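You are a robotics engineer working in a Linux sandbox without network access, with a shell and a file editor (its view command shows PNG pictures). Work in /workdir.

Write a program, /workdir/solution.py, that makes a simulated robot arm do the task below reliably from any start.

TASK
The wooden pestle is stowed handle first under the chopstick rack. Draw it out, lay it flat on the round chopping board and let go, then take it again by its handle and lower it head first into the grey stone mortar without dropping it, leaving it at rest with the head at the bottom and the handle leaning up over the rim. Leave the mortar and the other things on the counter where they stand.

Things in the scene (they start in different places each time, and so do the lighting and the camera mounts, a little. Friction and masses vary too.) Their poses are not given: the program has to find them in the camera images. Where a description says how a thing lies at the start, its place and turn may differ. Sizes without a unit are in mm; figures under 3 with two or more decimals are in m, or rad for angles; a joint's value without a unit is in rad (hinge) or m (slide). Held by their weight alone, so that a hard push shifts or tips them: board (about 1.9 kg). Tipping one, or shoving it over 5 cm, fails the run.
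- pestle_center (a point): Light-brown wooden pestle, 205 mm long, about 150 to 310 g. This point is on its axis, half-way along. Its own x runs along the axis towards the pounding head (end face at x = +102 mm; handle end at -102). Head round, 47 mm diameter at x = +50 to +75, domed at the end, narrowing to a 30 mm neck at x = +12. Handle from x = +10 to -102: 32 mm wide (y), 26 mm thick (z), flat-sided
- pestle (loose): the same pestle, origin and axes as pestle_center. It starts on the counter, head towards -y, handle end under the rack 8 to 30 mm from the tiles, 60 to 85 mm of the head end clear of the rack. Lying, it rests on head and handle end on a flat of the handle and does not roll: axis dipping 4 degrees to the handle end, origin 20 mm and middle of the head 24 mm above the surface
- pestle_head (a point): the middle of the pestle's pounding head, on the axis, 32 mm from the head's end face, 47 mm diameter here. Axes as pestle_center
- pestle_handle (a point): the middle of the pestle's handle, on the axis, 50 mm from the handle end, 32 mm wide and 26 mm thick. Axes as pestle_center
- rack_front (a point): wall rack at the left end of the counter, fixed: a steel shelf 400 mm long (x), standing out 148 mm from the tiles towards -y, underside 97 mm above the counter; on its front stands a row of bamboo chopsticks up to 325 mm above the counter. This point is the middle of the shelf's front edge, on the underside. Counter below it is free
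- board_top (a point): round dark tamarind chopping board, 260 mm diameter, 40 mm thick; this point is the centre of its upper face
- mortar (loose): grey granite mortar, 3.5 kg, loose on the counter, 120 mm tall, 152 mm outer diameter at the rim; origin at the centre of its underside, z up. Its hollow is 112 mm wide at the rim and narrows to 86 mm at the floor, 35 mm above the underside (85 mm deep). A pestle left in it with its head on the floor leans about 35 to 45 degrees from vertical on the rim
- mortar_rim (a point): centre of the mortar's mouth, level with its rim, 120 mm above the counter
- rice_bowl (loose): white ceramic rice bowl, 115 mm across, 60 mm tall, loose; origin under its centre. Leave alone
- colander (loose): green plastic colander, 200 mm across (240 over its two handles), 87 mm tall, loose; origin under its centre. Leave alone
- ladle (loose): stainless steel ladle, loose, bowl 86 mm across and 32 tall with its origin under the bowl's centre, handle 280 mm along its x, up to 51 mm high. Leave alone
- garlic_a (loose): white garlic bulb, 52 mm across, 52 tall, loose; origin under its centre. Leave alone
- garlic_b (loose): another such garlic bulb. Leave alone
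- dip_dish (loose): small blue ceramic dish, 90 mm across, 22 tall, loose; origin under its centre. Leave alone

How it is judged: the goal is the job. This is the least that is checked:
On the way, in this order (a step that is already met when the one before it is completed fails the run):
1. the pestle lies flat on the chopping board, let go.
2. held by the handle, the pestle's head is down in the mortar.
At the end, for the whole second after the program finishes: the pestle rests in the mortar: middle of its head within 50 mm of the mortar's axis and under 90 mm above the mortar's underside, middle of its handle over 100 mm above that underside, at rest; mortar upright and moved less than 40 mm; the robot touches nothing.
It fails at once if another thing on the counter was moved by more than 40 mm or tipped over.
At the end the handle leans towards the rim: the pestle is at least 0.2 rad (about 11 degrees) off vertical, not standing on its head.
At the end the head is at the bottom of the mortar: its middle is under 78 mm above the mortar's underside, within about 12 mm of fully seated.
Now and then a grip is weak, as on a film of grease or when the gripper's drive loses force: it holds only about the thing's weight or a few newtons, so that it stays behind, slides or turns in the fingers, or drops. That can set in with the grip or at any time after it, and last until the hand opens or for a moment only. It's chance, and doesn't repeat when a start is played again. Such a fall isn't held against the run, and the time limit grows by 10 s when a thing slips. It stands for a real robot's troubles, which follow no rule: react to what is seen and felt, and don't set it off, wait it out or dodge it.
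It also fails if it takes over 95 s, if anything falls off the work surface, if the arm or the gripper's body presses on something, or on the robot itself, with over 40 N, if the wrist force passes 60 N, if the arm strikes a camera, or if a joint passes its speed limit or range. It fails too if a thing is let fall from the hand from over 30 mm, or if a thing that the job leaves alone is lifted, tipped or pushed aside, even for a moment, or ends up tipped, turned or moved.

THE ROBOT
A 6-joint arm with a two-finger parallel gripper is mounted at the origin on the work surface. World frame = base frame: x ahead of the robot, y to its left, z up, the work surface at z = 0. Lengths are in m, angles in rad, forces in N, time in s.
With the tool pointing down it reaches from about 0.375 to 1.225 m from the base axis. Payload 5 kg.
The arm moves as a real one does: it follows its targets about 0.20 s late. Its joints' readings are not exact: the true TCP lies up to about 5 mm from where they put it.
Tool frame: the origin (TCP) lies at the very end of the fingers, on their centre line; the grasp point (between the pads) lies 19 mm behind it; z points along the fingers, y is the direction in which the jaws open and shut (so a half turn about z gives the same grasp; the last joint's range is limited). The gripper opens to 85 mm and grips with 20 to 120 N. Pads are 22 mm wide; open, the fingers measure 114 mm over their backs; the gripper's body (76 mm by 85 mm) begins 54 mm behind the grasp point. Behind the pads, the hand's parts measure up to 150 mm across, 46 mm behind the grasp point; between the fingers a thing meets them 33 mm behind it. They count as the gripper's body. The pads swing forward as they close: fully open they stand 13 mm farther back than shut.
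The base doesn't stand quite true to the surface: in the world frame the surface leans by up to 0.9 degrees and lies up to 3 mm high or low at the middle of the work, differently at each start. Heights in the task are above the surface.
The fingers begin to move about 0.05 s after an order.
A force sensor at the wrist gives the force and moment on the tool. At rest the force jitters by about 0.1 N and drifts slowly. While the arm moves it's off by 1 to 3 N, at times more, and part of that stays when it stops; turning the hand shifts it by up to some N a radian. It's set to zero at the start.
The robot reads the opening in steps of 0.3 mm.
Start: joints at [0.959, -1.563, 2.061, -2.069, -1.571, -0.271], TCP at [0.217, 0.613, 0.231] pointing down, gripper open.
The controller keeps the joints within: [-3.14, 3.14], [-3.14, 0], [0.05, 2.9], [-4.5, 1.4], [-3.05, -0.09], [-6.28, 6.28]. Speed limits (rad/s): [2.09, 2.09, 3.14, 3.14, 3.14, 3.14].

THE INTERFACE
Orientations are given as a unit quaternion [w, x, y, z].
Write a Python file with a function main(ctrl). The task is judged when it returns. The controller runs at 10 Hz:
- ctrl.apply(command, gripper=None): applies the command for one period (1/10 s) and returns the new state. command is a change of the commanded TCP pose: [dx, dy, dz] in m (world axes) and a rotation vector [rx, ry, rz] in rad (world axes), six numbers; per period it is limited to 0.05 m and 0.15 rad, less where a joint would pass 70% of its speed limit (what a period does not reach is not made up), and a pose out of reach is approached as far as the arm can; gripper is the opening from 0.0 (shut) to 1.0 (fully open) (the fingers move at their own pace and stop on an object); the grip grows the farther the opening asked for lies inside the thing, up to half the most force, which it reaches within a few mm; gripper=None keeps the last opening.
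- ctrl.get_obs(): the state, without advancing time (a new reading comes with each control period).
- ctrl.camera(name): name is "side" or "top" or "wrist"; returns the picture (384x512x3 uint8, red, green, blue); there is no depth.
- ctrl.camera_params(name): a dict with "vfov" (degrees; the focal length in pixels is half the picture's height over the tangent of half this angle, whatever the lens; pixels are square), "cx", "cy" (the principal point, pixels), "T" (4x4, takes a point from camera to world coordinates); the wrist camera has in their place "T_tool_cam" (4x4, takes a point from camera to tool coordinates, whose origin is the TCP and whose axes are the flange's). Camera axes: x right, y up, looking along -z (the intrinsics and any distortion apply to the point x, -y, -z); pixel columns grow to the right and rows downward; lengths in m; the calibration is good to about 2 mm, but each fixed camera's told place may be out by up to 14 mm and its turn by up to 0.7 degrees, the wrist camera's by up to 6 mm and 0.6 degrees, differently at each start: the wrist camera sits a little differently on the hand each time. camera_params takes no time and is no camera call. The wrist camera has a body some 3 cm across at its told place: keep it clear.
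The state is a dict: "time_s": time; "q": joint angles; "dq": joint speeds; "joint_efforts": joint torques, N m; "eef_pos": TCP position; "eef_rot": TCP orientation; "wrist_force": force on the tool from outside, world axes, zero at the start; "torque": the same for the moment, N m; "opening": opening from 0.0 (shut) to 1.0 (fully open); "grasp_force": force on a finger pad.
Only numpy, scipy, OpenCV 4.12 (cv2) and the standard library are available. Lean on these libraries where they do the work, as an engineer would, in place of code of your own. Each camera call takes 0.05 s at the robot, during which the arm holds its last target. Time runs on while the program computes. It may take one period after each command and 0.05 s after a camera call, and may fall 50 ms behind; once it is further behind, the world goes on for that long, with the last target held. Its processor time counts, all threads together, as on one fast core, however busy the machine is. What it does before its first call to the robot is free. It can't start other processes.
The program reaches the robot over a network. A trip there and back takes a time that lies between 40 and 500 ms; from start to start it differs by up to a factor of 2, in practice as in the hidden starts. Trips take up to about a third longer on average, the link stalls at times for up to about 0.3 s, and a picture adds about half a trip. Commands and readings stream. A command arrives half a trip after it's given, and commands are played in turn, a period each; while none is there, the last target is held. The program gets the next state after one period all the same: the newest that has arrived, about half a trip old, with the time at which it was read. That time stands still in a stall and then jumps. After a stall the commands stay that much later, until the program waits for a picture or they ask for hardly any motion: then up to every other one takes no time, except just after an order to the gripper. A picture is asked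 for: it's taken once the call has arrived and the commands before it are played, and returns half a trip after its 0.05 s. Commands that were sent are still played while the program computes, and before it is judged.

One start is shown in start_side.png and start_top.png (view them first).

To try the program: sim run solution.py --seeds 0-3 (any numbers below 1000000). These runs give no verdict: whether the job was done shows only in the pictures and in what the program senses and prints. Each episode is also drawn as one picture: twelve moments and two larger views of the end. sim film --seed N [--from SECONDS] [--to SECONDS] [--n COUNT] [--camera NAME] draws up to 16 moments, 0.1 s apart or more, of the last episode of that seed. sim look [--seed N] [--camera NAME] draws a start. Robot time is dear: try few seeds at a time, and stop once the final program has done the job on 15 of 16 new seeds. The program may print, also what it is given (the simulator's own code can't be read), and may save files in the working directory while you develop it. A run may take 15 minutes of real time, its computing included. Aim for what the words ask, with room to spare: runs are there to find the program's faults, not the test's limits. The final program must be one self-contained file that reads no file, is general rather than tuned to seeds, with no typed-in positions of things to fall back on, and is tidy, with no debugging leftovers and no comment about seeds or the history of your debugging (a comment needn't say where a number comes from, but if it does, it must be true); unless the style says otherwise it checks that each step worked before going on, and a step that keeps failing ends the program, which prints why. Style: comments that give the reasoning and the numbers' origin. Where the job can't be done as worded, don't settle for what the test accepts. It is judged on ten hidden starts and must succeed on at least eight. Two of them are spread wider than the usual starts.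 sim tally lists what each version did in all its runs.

View /workdir/start_side.png

View /workdir/start_top.png

```bash
cd /workdir; ls -la; sim --help; sim run --help; sim look --help; sim film --help; nproc; python3 -c "import matplotlib; print('mpl')"; python3 --version
```

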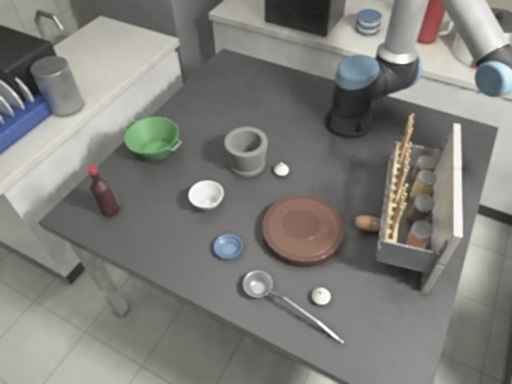

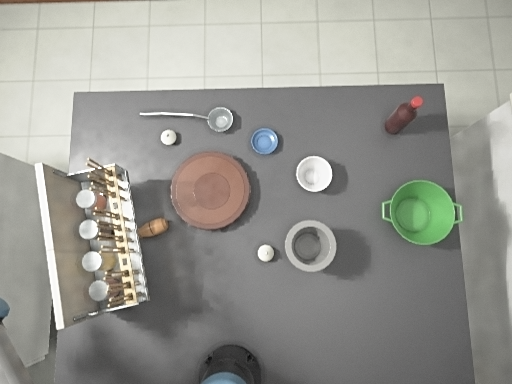

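```text
total 492
drwxr-xr-x  3 agent agent   4096 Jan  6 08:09 .
drwxr-xr-x 23 root  root    4096 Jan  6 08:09 ..
drwxr-xr-x  2 agent agent   4096 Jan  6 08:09 pics
-rw-r--r--  1 agent agent 249550 Jan  1  1970 start_side.png
-rw-r--r--  1 agent agent 239183 Jan  1  1970 start_top.png
usage: sim [-h] {run,look,film,tally} ...

positional arguments:
  {run,look,film,tally}

options:
  -h, --help            show this help message and exit
usage: sim run [-h] [--seeds SEEDS] [--film] program

positional arguments:
  program

options:
  -h, --help     show this help message and exit
  --seeds SEEDS
  --film
usage: sim look [-h] [--seed SEED] [--camera CAMERA]

options:
  -h, --help       show this help message and exit
  --seed SEED
  --camera CAMERA
usage: sim film [-h] [--seed SEED] [--from START] [--to STOP] [--n N]
                [--camera CAMERA]

options:
  -h, --help       show this help message and exit
  --seed SEED
  --from START
  --to STOP
  --n N
  --camera CAMERA
4
Python 3.13.15
Traceback (most recent call last):
  File "<string>", line 1, in <module>
    import matplotlib; print('mpl')
    ^^^^^^^^^^^^^^^^^
ModuleNotFoundError: No module named 'matplotlib'
```

```bash
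cd /workdir; for s in 1 2 3; do sim look --seed $s; done; sim look --seed 1 --camera wrist; ls pics; sim tally
```

```text
picture: /workdir/pics/look_1.png
picture: /workdir/pics/look_2.png
picture: /workdir/pics/look_3.png
picture: /workdir/pics/look_4.png
look_1.png
look_2.png
look_3.png
look_4.png
no runs yet
```

View /workdir/pics/look_1.png

View /workdir/pics/look_2.png

View /workdir/pics/look_3.png

View /workdir/pics/look_4.png

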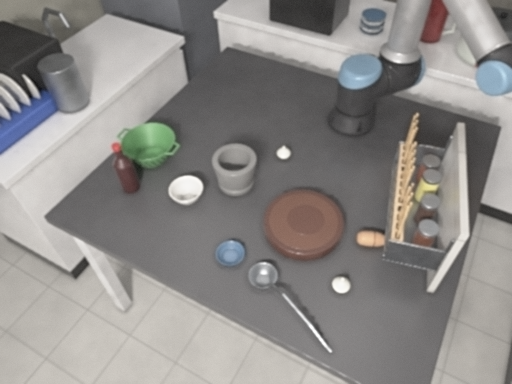

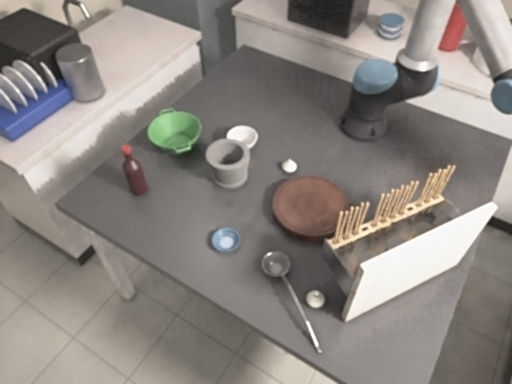

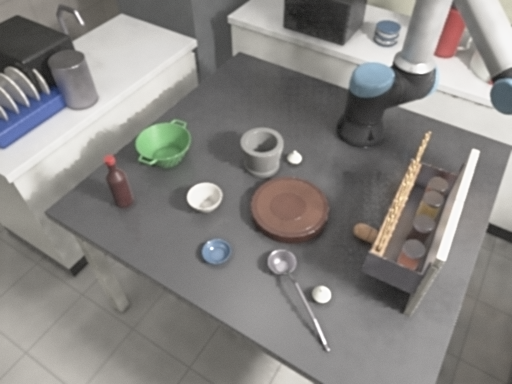

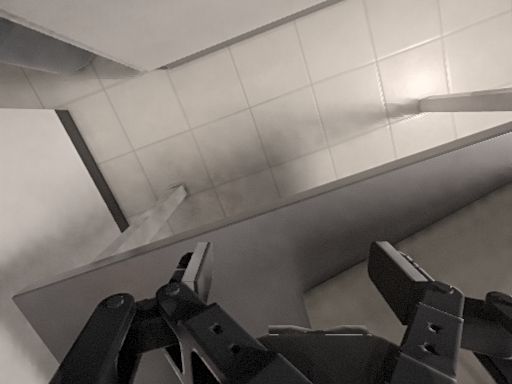

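```bash
cd /workdir; mkdir -p looks; for s in $(seq 0 23); do f=$(sim look --seed $s --camera top | awk '{print $2}'); cp $f looks/top_$s.png; f=$(sim look --seed $s --camera side | awk '{print $2}'); cp $f looks/side_$s.png; done
cat > mont.py <<'E'
import sys,cv2,numpy as np
out=sys.argv[1]; n=int(sys.argv[2]); ims=[cv2.imread(f) for f in sys.argv[3:]]
for im,f in zip(ims,sys.argv[3:]): cv2.putText(im,f.split('/')[-1],(5,15),0,.5,(0,0,255),1)
while len(ims)%n: ims.append(ims[0]*0)
cv2.imwrite(out,np.vstack([np.hstack(ims[i:i+n]) for i in range(0,len(ims),n)]))
E
python3 mont.py m1.png 4 looks/top_{0..11}.png; python3 mont.py m2.png 4 looks/top_{12..23}.png
```

View /workdir/m1.png

View /workdir/m2.png

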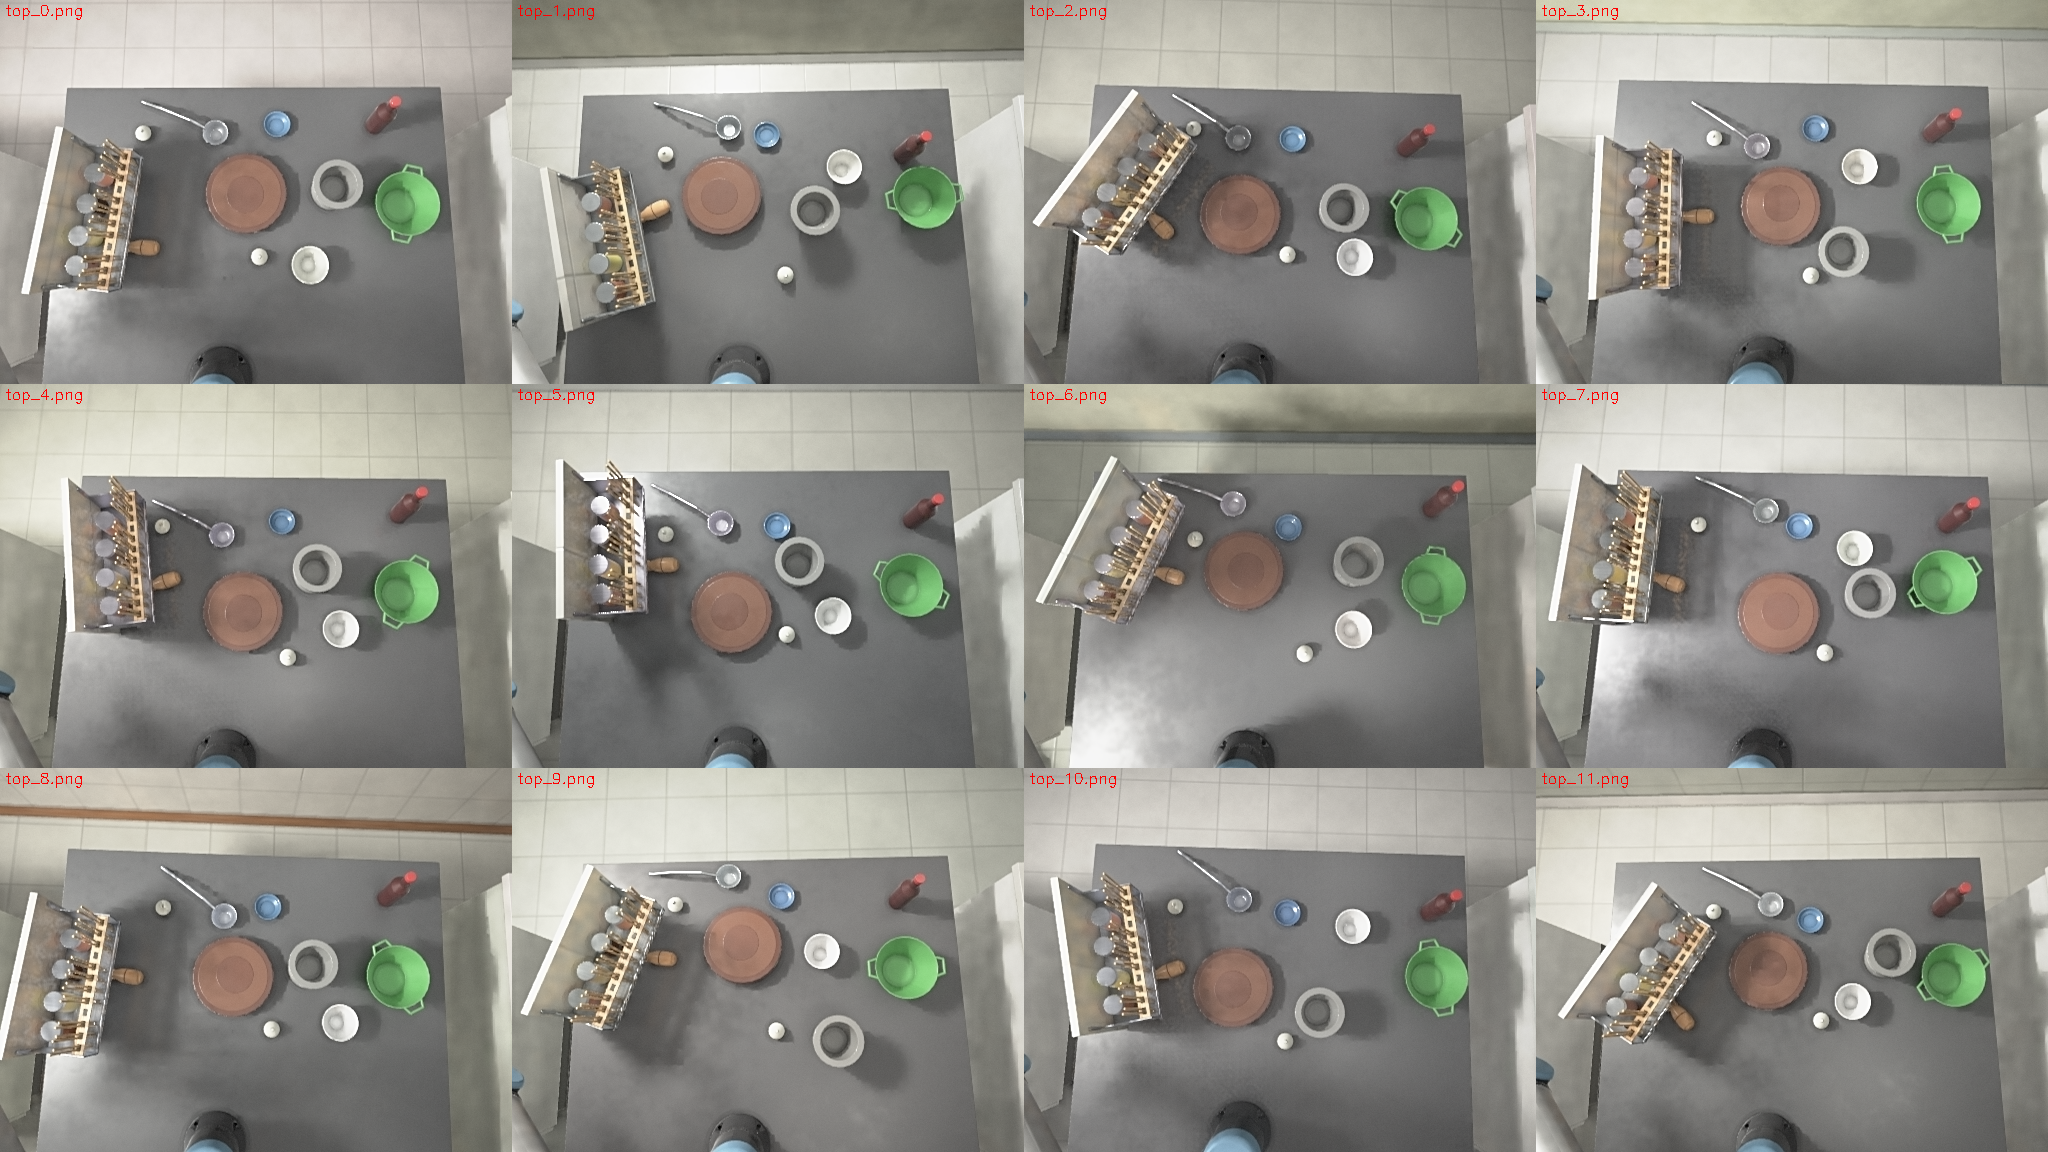

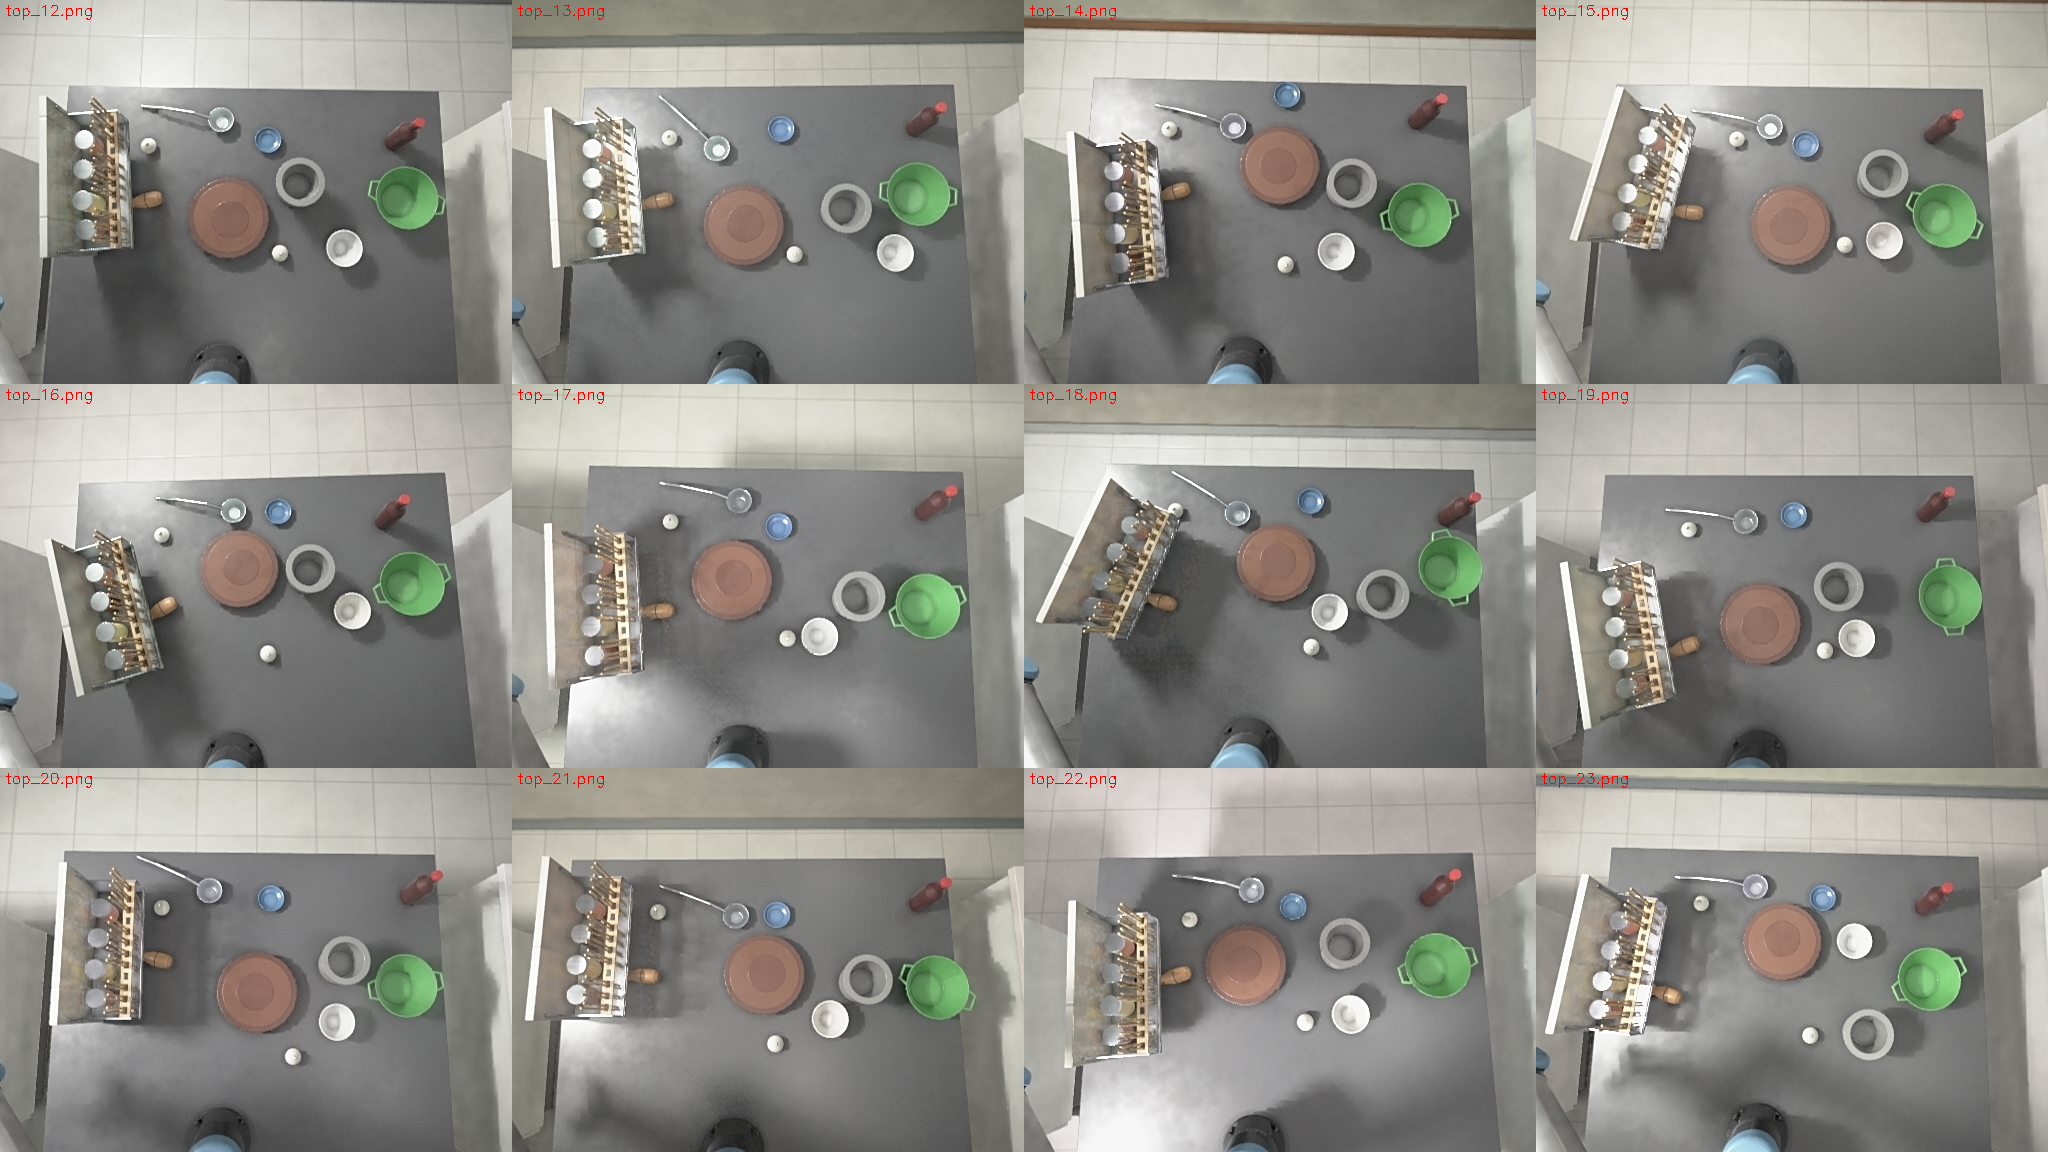

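```bash
cd /workdir; mkdir -p log; cat > p0.py <<'E'
import numpy as np, pickle, os, time
def main(ctrl):
    np.set_printoptions(precision=4,suppress=True)
    d={}
    print(ctrl.get_obs())
    for n in ['top','side','wrist']:
        p=ctrl.camera_params(n); print(n,p); d[n]=(p,ctrl.camera(n)); print(ctrl.get_obs()['time_s'])
    for i in range(3): print(ctrl.apply([0]*6)['time_s'])
    k=len(os.listdir('/workdir/log'))
    pickle.dump(d,open(f'/workdir/log/p0_{time.time_ns()}.pk','wb'))
E
sim run p0.py --seeds 0-1; ls log
```

```text
seed 0: ran (2.78 s)
  peaks (forces smoothed over 0.04 s; joint_speed as a share of its limit): {'wrist_N': 0.03, 'joint_speed': 0.0}
  printed:
    {'time_s': 0.0, 'q': array([ 0.959 , -1.5633,  2.0612, -2.0688, -1.5708, -0.271 ]), 'dq': array([ 0.001 , -0.0004, -0.0018, -0.0004, -0.0016, -0.    ]), 'joint_efforts': array([  0.0006, -42.4839, -41.1989,  -4.095 ,  -0.0039,   0.0016]), 'eef_pos': array([0.2173, 0.6126, 0.2313]), 'eef_rot': array([-0.    ,  0.8168,  0.577 ,  0.    ]), 'wrist_force': array([0., 0., 0.]), 'torque': array([-0.    , -0.0007,  0.0004]), 'grasp_force': 0.0, 'opening': 0.9992974238875876}
    top {'vfov': 54.38362035473484, 'cx': 260.39146755270417, 'cy': 194.05947072463974, 'T': array([[-0.013 ,  0.988 , -0.1538,  0.3897],
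           [-0.9999, -0.0139, -0.005 , -0.1281],
           [-0.0071,  0.1537,  0.9881,  1.2289],
           [ 0.    ,  0.    ,  0.    ,  1.    ]])}
    0.2667
    side {'vfov': 48.43346012232303, 'cx': 261.7835263383643, 'cy': 187.4369011858852, 'T': array([[-0.5102, -0.6413,  0.5731,  1.3516],
           [ 0.8596, -0.4012,  0.3163,  0.3183],
           [ 0.0272,  0.654 ,  0.756 ,  1.1456],
           [ 0.    ,  0.    ,  0.    ,  1.    ]])}
    0.6083
    wrist {'vfov': 71.98712356990882, 'cx': 253.9726635306653, 'cy': 191.72703715835803, 'T_tool_cam': array([[ 0.0004,  0.958 ,  0.2869,  0.0725],
           [ 1.    , -0.0007,  0.001 , -0.0234],
           [ 0.0011,  0.2869, -0.958 , -0.1431],
           [ 0.    ,  0.    ,  0.    ,  1.    ]])}
    0.9583
    1.0583
    1.15
    1.2583
seed 1: ran (2.53 s)
  peaks (forces smoothed over 0.04 s; joint_speed as a share of its limit): {'wrist_N': 0.02, 'joint_speed': 0.0}
  printed:
    {'time_s': 0.0, 'q': array([ 0.959 , -1.5633,  2.0612, -2.0688, -1.5708, -0.271 ]), 'dq': array([-0.0004,  0.0005, -0.0017, -0.    ,  0.002 ,  0.001 ]), 'joint_efforts': array([ -0.6826, -41.4089, -41.5212,  -4.124 ,  -0.009 ,   0.0038]), 'eef_pos': array([0.2173, 0.6126, 0.2313]), 'eef_rot': array([-0.    ,  0.8168,  0.577 ,  0.    ]), 'wrist_force': array([0., 0., 0.]), 'torque': array([0.0079, 0.0053, 0.003 ]), 'grasp_force': 0.0, 'opening': 0.9992974238875876}
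    top {'vfov': 54.38362035473484, 'cx': 260.39146755270417, 'cy': 194.05947072463974, 'T': array([[-0.0198,  0.9883, -0.1511,  0.3774],
           [-0.9998, -0.0208, -0.0051, -0.1032],
           [-0.0082,  0.151 ,  0.9885,  1.2432],
           [ 0.    ,  0.    ,  0.    ,  1.    ]])}
    0.1917
    side {'vfov': 48.43346012232303, 'cx': 261.7835263383643, 'cy': 187.4369011858852, 'T': array([[-0.4771, -0.6624,  0.5776,  1.3654],
           [ 0.8788, -0.3519,  0.3223,  0.3423],
           [-0.0102,  0.6614,  0.75  ,  1.1444],
           [ 0.    ,  0.    ,  0.    ,  1.    ]])}
    0.4917
    wrist {'vfov': 71.98712356990882, 'cx': 253.9726635306653, 'cy': 191.72703715835803, 'T_tool_cam': array([[ 0.0004,  0.958 ,  0.2869,  0.0725],
           [ 1.    , -0.0007,  0.001 , -0.0234],
           [ 0.0011,  0.2869, -0.958 , -0.1431],
           [ 0.    ,  0.    ,  0.    ,  1.    ]])}
    0.7667
    0.8667
    0.975
    1.075
seed 0 drawn, picture: /workdir/pics/film_2_0.png
seed 1 drawn, picture: /workdir/pics/film_2_1.png
2 run
p0_1799223211427421792.pk
p0_1799223212142382894.pk
```

```bash
cd /workdir; cat > c.py <<'E'
import cv2,numpy as np
rows=[]
for s in [1,2,6,11,18,22]:
    im=cv2.imread(f'looks/top_{s}.png')[130:290,90:370]
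    im=cv2.resize(im,None,fx=2.3,fy=2.3,interpolation=cv2.INTER_CUBIC)
    hsv=cv2.cvtColor(im,cv2.COLOR_BGR2HSV_FULL)
    h=cv2.applyColorMap(np.clip(hsv[...,0].astype(int)*7,0,255).astype(np.uint8),cv2.COLORMAP_JET); h[hsv[...,1]<50]=0
    sat=cv2.applyColorMap(np.clip(hsv[...,1]*1.4,0,255).astype(np.uint8),cv2.COLORMAP_JET)
    rows.append(np.hstack([im,h,sat]))
cv2.imwrite('m1.png',np.vstack(rows))
E
python3 c.py
```

View /workdir/m1.png

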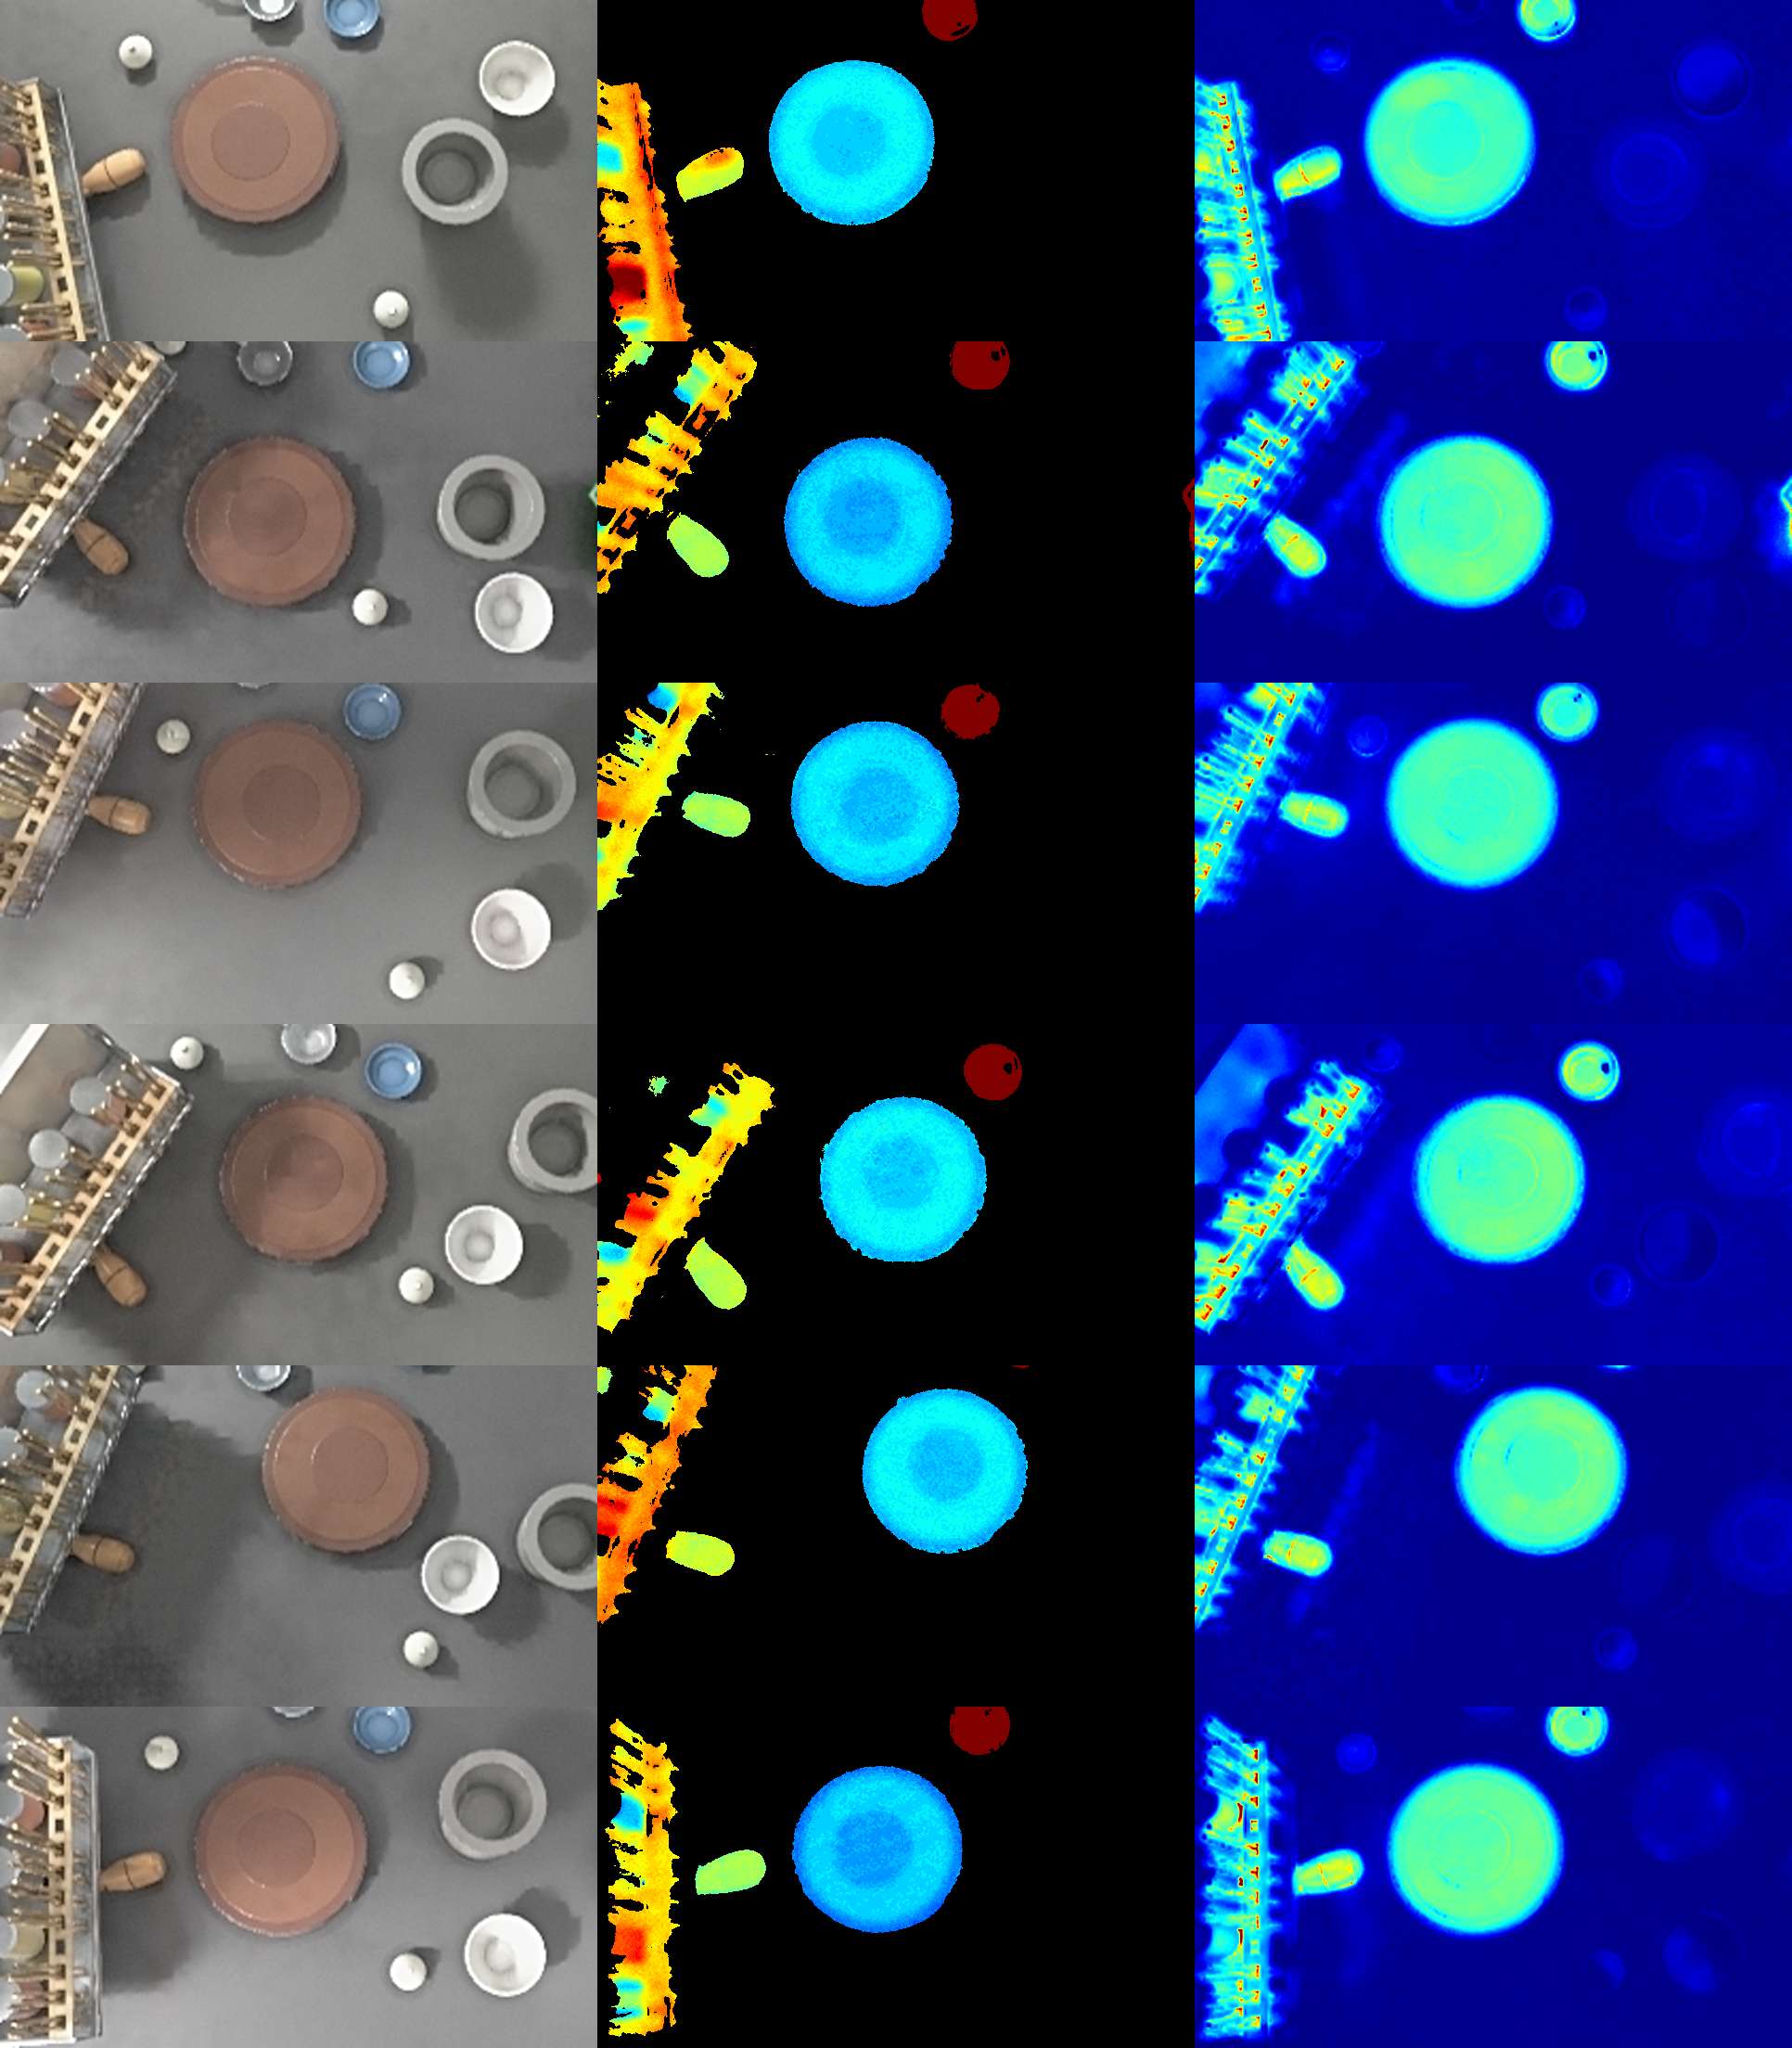

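```bash
cd /workdir; cat > vis.py <<'E'
import cv2, numpy as np
from scipy.spatial.transform import Rotation as Rot
from scipy.optimize import least_squares
class View:
    def __init__(s,img,p,T):
        s.img=img; s.T=T; s.f=img.shape[0]/2/np.tan(np.radians(p['vfov'])/2); s.c=np.array([p['cx'],p['cy']])
    def project(s,P):
        q=(np.asarray(P)-s.T[:3,3])@s.T[:3,:3]
        return s.c+s.f*q[...,:2]*[1,-1]/np.maximum(-q[...,2:],1e-3)
    def ortho(s,z,lo,hi,res):
        X,Y=np.meshgrid(np.arange(lo[0],hi[0],res),np.arange(lo[1],hi[1],res))
        uv=s.project(np.dstack([X,Y,X*0+z])).astype(np.float32)
        return cv2.remap(s.img,uv,None,cv2.INTER_LINEAR)
LO,HI,RES=np.array([.15,-.8]),np.array([1.15,.7]),.002
def hsv(img):
    h=cv2.cvtColor(cv2.GaussianBlur(img,(0,0),.8).astype(np.float32)/255,cv2.COLOR_RGB2HSV)
    h[...,0]=(h[...,0]+180)%360-180
    return h
def disc(r): return cv2.getStructuringElement(cv2.MORPH_ELLIPSE,(2*r+1,2*r+1))
def survey(v):
    h=hsv(v.ortho(.04,LO,HI,RES))
    m=((h[...,1]>.2)&(h[...,0]>0)&(h[...,0]<24)).astype(np.float32)
    k=disc(65).astype(np.float32); sc=cv2.filter2D(m,-1,k/k.sum())
    _,bs,_,loc=cv2.minMaxLoc(sc); board=LO+np.array(loc)*RES
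    bh=np.median(h[loc[1]-40:loc[1]+40,loc[0]-40:loc[0]+40,0])
    g=cv2.GaussianBlur(np.log(cv2.cvtColor(v.ortho(.12,LO,HI,RES),cv2.COLOR_RGB2GRAY)+10.).astype(np.float32),(0,0),1)
    gx,gy=cv2.Sobel(g,-1,1,0)/8,cv2.Sobel(g,-1,0,1)/8
    n=np.hypot(gx,gy)+.01; gx/=n; gy/=n
    X,Y=np.meshgrid(np.arange(-42,43),np.arange(-42,43)); r=np.hypot(X,Y)+1e-9
    def ring(R):
        w=np.exp(-.5*((r-R/RES)/1.)**2); w/=w.sum()
        return cv2.filter2D(gx*gx-gy*gy,-1,w*(X*X-Y*Y)/r**2)+cv2.filter2D(2*gx*gy,-1,w*2*X*Y/r**2)
    sc=np.minimum(ring(.076),ring(.056))
    _,ms,_,loc=cv2.minMaxLoc(sc); mortar=LO+np.array(loc)*RES
    cv2.circle(sc,loc,15,0,-1); ms2=sc.max()
    h=hsv(v.ortho(.024,LO,HI,RES))
    m=((h[...,1]>.27)&(h[...,0]>bh+5)&(h[...,0]<bh+24)).astype(np.uint8)
    m=cv2.morphologyEx(m,cv2.MORPH_OPEN,disc(5))
    n,lab,st,cen=cv2.connectedComponentsWithStats(m)
    c=[]
    for i in range(1,n):
        P=LO+np.argwhere(lab==i)[:,::-1]*RES; w,V=np.linalg.eigh(np.cov(P.T)); u=V[:,1]*-np.sign(V[1,1])
        c.append((P.mean(0),u,st[i,4]*4,np.sqrt(w)*1000,np.median(h[lab==i],axis=0)-[bh,0,0],(P@u).max()-P.mean(0)@u))
    return board,bs,bh,mortar,ms,ms2,c
if __name__=='__main__':
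    import pickle,glob,time
    np.set_printoptions(precision=3,suppress=True,linewidth=200)
    p=pickle.load(open(sorted(glob.glob('log/p0*'))[0],'rb'))['top'][0]
    for s in range(24):
        v=View(cv2.imread(f'looks/top_{s}.png')[...,::-1].copy(),p,p['T'])
        t=time.process_time();b,bs,bh,m,ms,ms2,c=survey(v)
        print(s,b,'%.2f %.1f'%(bs,bh),m,'%.2f %.2f t%.2f'%(ms,ms2,time.process_time()-t))
        for x in c:
            if x[2]>1200: print('     ',*x)
E
python3 vis.py
```

```text
0 [ 0.568 -0.05 ] 0.99 17.8 [ 0.576 -0.332] 0.65 0.30 t3.01
      [0.398 0.283] [-0.082 -0.997] 4428 [13.453 26.578] [10.508  0.367  0.557] 0.049377752572513256
      [0.635 0.377] [-0.361 -0.933] 1340 [ 7.534 14.539] [13.333  0.349  0.58 ] 0.026275594815741266
      [0.327 0.417] [-0.027 -1.   ] 1248 [ 7.165 14.36 ] [13.294  0.339  0.575] 0.026650965046579767
      [0.363 0.423] [ 0.082 -0.997] 1308 [ 6.38  18.967] [13.801  0.352  0.525] 0.03319135428729619
      [0.532 0.422] [-0.921 -0.391] 1616 [ 9.132 15.578] [13.801  0.348  0.373] 0.02726134724598528
1 [0.558 0.07 ] 0.94 18.5 [ 0.502 -0.224] 0.71 0.31 t0.41
      [0.513 0.291] [ 0.351 -0.936] 4164 [12.504 26.915] [11.538  0.359  0.69 ] 0.05031632157300556
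      [0.279 0.364] [-0.986 -0.165] 3476 [18.063 25.33 ] [16.833  0.345  0.549] 0.0550062045223112
      [0.403 0.382] [-0.975 -0.22 ] 1620 [ 6.6   21.748] [17.538  0.336  0.592] 0.03784864336742866
      [0.586 0.426] [-0.992 -0.129] 2104 [ 9.711 20.428] [16.216  0.349  0.58 ] 0.035452505645099164
2 [0.5   0.044] 0.95 16.9 [ 0.506 -0.278] 0.60 0.26 t0.44
      [0.467 0.308] [-0.728 -0.686] 4500 [13.359 27.239] [10.882  0.351  0.522] 0.04969946958608373
      [0.716 0.31 ] [-0.797 -0.605] 2076 [10.143 17.599] [11.41   0.34   0.553] 0.037277911573193045
      [0.565 0.423] [ 0.352 -0.936] 4316 [15.767 24.211] [18.822  0.34   0.533] 0.05388785974250057
3 [ 0.524 -0.046] 0.95 18.1 [ 0.374 -0.232] 0.65 0.24 t0.41
      [0.497 0.225] [-0.022 -1.   ] 4332 [12.975 26.978] [10.637  0.356  0.565] 0.05083554265479642
      [0.333 0.342] [-1.    -0.004] 3540 [11.118 28.666] [15.22   0.339  0.647] 0.05267009647537718
      [0.43 0.38] [-0.596 -0.803] 2040 [12.576 13.48 ] [17.104  0.348  0.602] 0.027596201960320754
4 [ 0.456 -0.04 ] 0.93 17.8 [ 0.578 -0.27 ] 0.64 0.28 t0.37
      [0.561 0.213] [ 0.35  -0.937] 4420 [14.258 24.916] [10.222  0.363  0.553] 0.04663482117431077
      [0.493 0.316] [-1.    -0.007] 3968 [12.114 30.029] [13.422  0.348  0.575] 0.05114137280137654
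      [0.671 0.342] [-0.947 -0.32 ] 7440 [13.904 54.622] [12.768  0.349  0.576] 0.10309700611201389
      [0.818 0.348] [-0.989 -0.149] 3476 [11.201 26.416] [13.698  0.345  0.584] 0.053700495431415196
5 [0.454 0.036] 0.95 18.0 [ 0.604 -0.18 ] 0.77 0.29 t0.38
      [0.615 0.266] [-0.011 -1.   ] 4524 [13.394 27.161] [10.8    0.36   0.514] 0.049663555672956244
      [0.549 0.396] [-0.928 -0.373] 6044 [19.206 43.333] [15.913  0.342  0.549] 0.0785891802677452
6 [0.592 0.036] 0.95 17.4 [ 0.6   -0.324] 0.68 0.29 t0.39
      [0.582 0.283] [-0.335 -0.942] 4012 [12.26  26.346] [10.173  0.342  0.565] 0.049537499911904814
      [0.783 0.346] [-0.62  -0.784] 1696 [ 7.67  18.467] [13.584  0.349  0.676] 0.03329990170117858
      [0.606 0.442] [-0.23  -0.973] 1540 [10.18  12.196] [19.366  0.308  0.616] 0.022901840841716536
      [0.51  0.451] [ 0.883 -0.469] 1848 [ 8.959 18.642] [15.24   0.336  0.514] 0.03657719783214336
7 [ 0.454 -0.04 ] 0.96 16.6 [ 0.5   -0.318] 0.68 0.28 t1.87
      [0.559 0.321] [-0.379 -0.926] 4592 [13.021 28.596] [11.336  0.365  0.569] 0.05263459415676136
      [0.688 0.475] [ 0.99  -0.141] 2440 [12.328 16.115] [14.259  0.351  0.467] 0.02934658177979277
      [0.509 0.491] [-0.296 -0.955] 1228 [ 7.904 12.527] [10.448  0.35   0.514] 0.02306614284198627
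8 [ 0.52  -0.008] 0.97 18.2 [ 0.542 -0.256] 0.63 0.24 t0.66
      [ 1.072 -0.044] [-0.066 -0.998] 51040 [  9.81  434.027] [8.357 0.415 0.565] 0.7587036718749568
      [0.528 0.34 ] [-0.185 -0.983] 4492 [13.424 26.919] [10.207  0.358  0.537] 0.051438472479216124
9 [0.622 0.   ] 0.96 18.0 [ 0.312 -0.286] 0.71 0.24 t0.39
      [0.584 0.269] [-0.115 -0.993] 4664 [13.942 26.934] [9.931 0.369 0.557] 0.04958512048702529
      [0.601 0.429] [-0.996 -0.092] 3880 [15.417 25.323] [14.195  0.346  0.455] 0.050812059201769344
      [0.532 0.451] [-0.096 -0.995] 2252 [ 9.735 20.088] [18.522  0.326  0.557] 0.041513900596747255
10 [0.484 0.068] 0.92 17.0 [ 0.396 -0.198] 0.65 0.26 t0.38
      [0.545 0.279] [ 0.341 -0.94 ] 4464 [13.892 25.983] [10.501  0.35   0.518] 0.047533790642375694
11 [ 0.538 -0.008] 0.94 18.5 [ 0.576 -0.386] 0.61 0.29 t0.38
      [0.653 0.249] [ 0.807 -0.591] 4048 [12.51  28.111] [13.117  0.343  0.624] 0.05358873535759123
      [0.394 0.28 ] [-0.754 -0.657] 4920 [14.02  28.305] [10.063  0.367  0.506] 0.05250793049338526
      [0.511 0.343] [ 0.815 -0.58 ] 5060 [11.369 43.765] [14.11   0.348  0.573] 0.07799916523697073
      [0.385 0.427] [ 0.931 -0.364] 4376 [15.985 28.946] [12.945  0.354  0.59 ] 0.05364429737339124
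12 [0.486 0.008] 0.96 17.3 [ 0.588 -0.218] 0.72 0.29 t0.37
      [0.55  0.277] [ 0.15  -0.989] 4184 [12.621 26.814] [11.556  0.36   0.51 ] 0.04960347305329224
      [0.477 0.4  ] [ 0.998 -0.063] 3372 [17.661 19.812] [15.167  0.333  0.482] 0.03928153099906806
13 [ 0.46  -0.006] 0.91 17.3 [ 0.504 -0.32 ] 0.70 0.25 t0.36
      [0.548 0.277] [ 0.185 -0.983] 3316 [10.849 26.101] [11.856  0.328  0.6  ] 0.04603846033871076
14 [ 0.66  -0.084] 0.98 17.1 [ 0.582 -0.302] 0.70 0.28 t0.36
      [ 1.133 -0.526] [-0.03 -1.  ] 18140 [  8.926 179.391] [9.666 0.429 0.412] 0.2744125620038391
      [0.58  0.261] [ 0.276 -0.961] 4264 [13.512 25.564] [10.857  0.355  0.498] 0.04673804920128909
      [0.455 0.399] [ 0.994 -0.111] 2264 [11.812 16.788] [19.328  0.319  0.518] 0.02847141380097018
15 [ 0.46 -0.08] 0.91 17.9 [ 0.61  -0.364] 0.73 0.25 t0.36
      [0.512 0.258] [-0.116 -0.993] 3648 [11.659 25.222] [10.363  0.337  0.596] 0.04667307808358184
16 [ 0.592 -0.034] 0.91 17.5 [ 0.58  -0.248] 0.72 0.32 t0.38
      [0.47  0.224] [ 0.395 -0.919] 3700 [12.582 24.208] [11.934  0.359  0.498] 0.047659184453487866
      [0.487 0.378] [ 0.99  -0.142] 1224 [ 7.652 13.061] [15.002  0.402  0.359] 0.024661687836418644
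17 [0.56  0.036] 0.96 16.8 [ 0.49  -0.358] 0.69 0.27 t2.61
      [0.465 0.276] [ 0.017 -1.   ] 4340 [13.34  26.361] [11.2    0.342  0.576] 0.04986588914037032
18 [ 0.616 -0.072] 0.94 18.4 [ 0.496 -0.396] 0.69 0.27 t0.38
      [0.495 0.305] [-0.29  -0.957] 4356 [13.605 25.901] [11.044  0.358  0.471] 0.04812628050846013
      [0.479 0.466] [-0.198 -0.98 ] 1484 [ 6.761 19.469] [13.212  0.351  0.459] 0.03586062226978792
19 [0.416 0.018] 0.93 17.0 [ 0.522 -0.224] 0.69 0.25 t0.64
      [0.35  0.266] [ 0.358 -0.934] 4120 [13.036 25.574] [11.279  0.351  0.529] 0.04724448734227159
      [0.234 0.38 ] [ 0.19  -0.982] 1732 [ 7.932 18.998] [13.813  0.336  0.51 ] 0.03223474449906255
      [0.323 0.423] [-0.998 -0.068] 1716 [10.624 13.194] [19.043  0.34   0.584] 0.02522000311830458
20 [ 0.466 -0.086] 0.94 16.5 [ 0.552 -0.356] 0.64 0.23 t0.36
      [0.581 0.243] [-0.249 -0.969] 4092 [13.061 25.264] [11.097  0.353  0.533] 0.04822205704136168
21 [ 0.526 -0.072] 0.96 17.5 [ 0.492 -0.382] 0.72 0.27 t0.37
      [0.528 0.323] [-0.082 -0.997] 3784 [12.314 25.126] [10.278  0.331  0.561] 0.04546620573195048
      [0.549 0.494] [-0.365 -0.931] 1832 [11.499 13.518] [17.5    0.321  0.616] 0.029061314952109174
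22 [0.558 0.032] 0.97 16.4 [ 0.608 -0.282] 0.69 0.26 t2.38
      [0.526 0.259] [ 0.237 -0.971] 4644 [13.949 26.979] [11.065  0.359  0.6  ] 0.04977905643669145
      [0.511 0.38 ] [-0.996 -0.094] 1828 [ 8.51  19.538] [17.549  0.323  0.553] 0.03582123570873641
23 [ 0.632 -0.054] 0.94 17.9 [ 0.33  -0.306] 0.74 0.29 t0.40
      [0.467 0.326] [-0.36  -0.933] 4100 [13.002 26.901] [10.407  0.36   0.576] 0.048324078809556026
      [0.505 0.481] [ 0.111 -0.994] 1452 [10.111 11.718] [21.378  0.311  0.659] 0.023629943122954133
```

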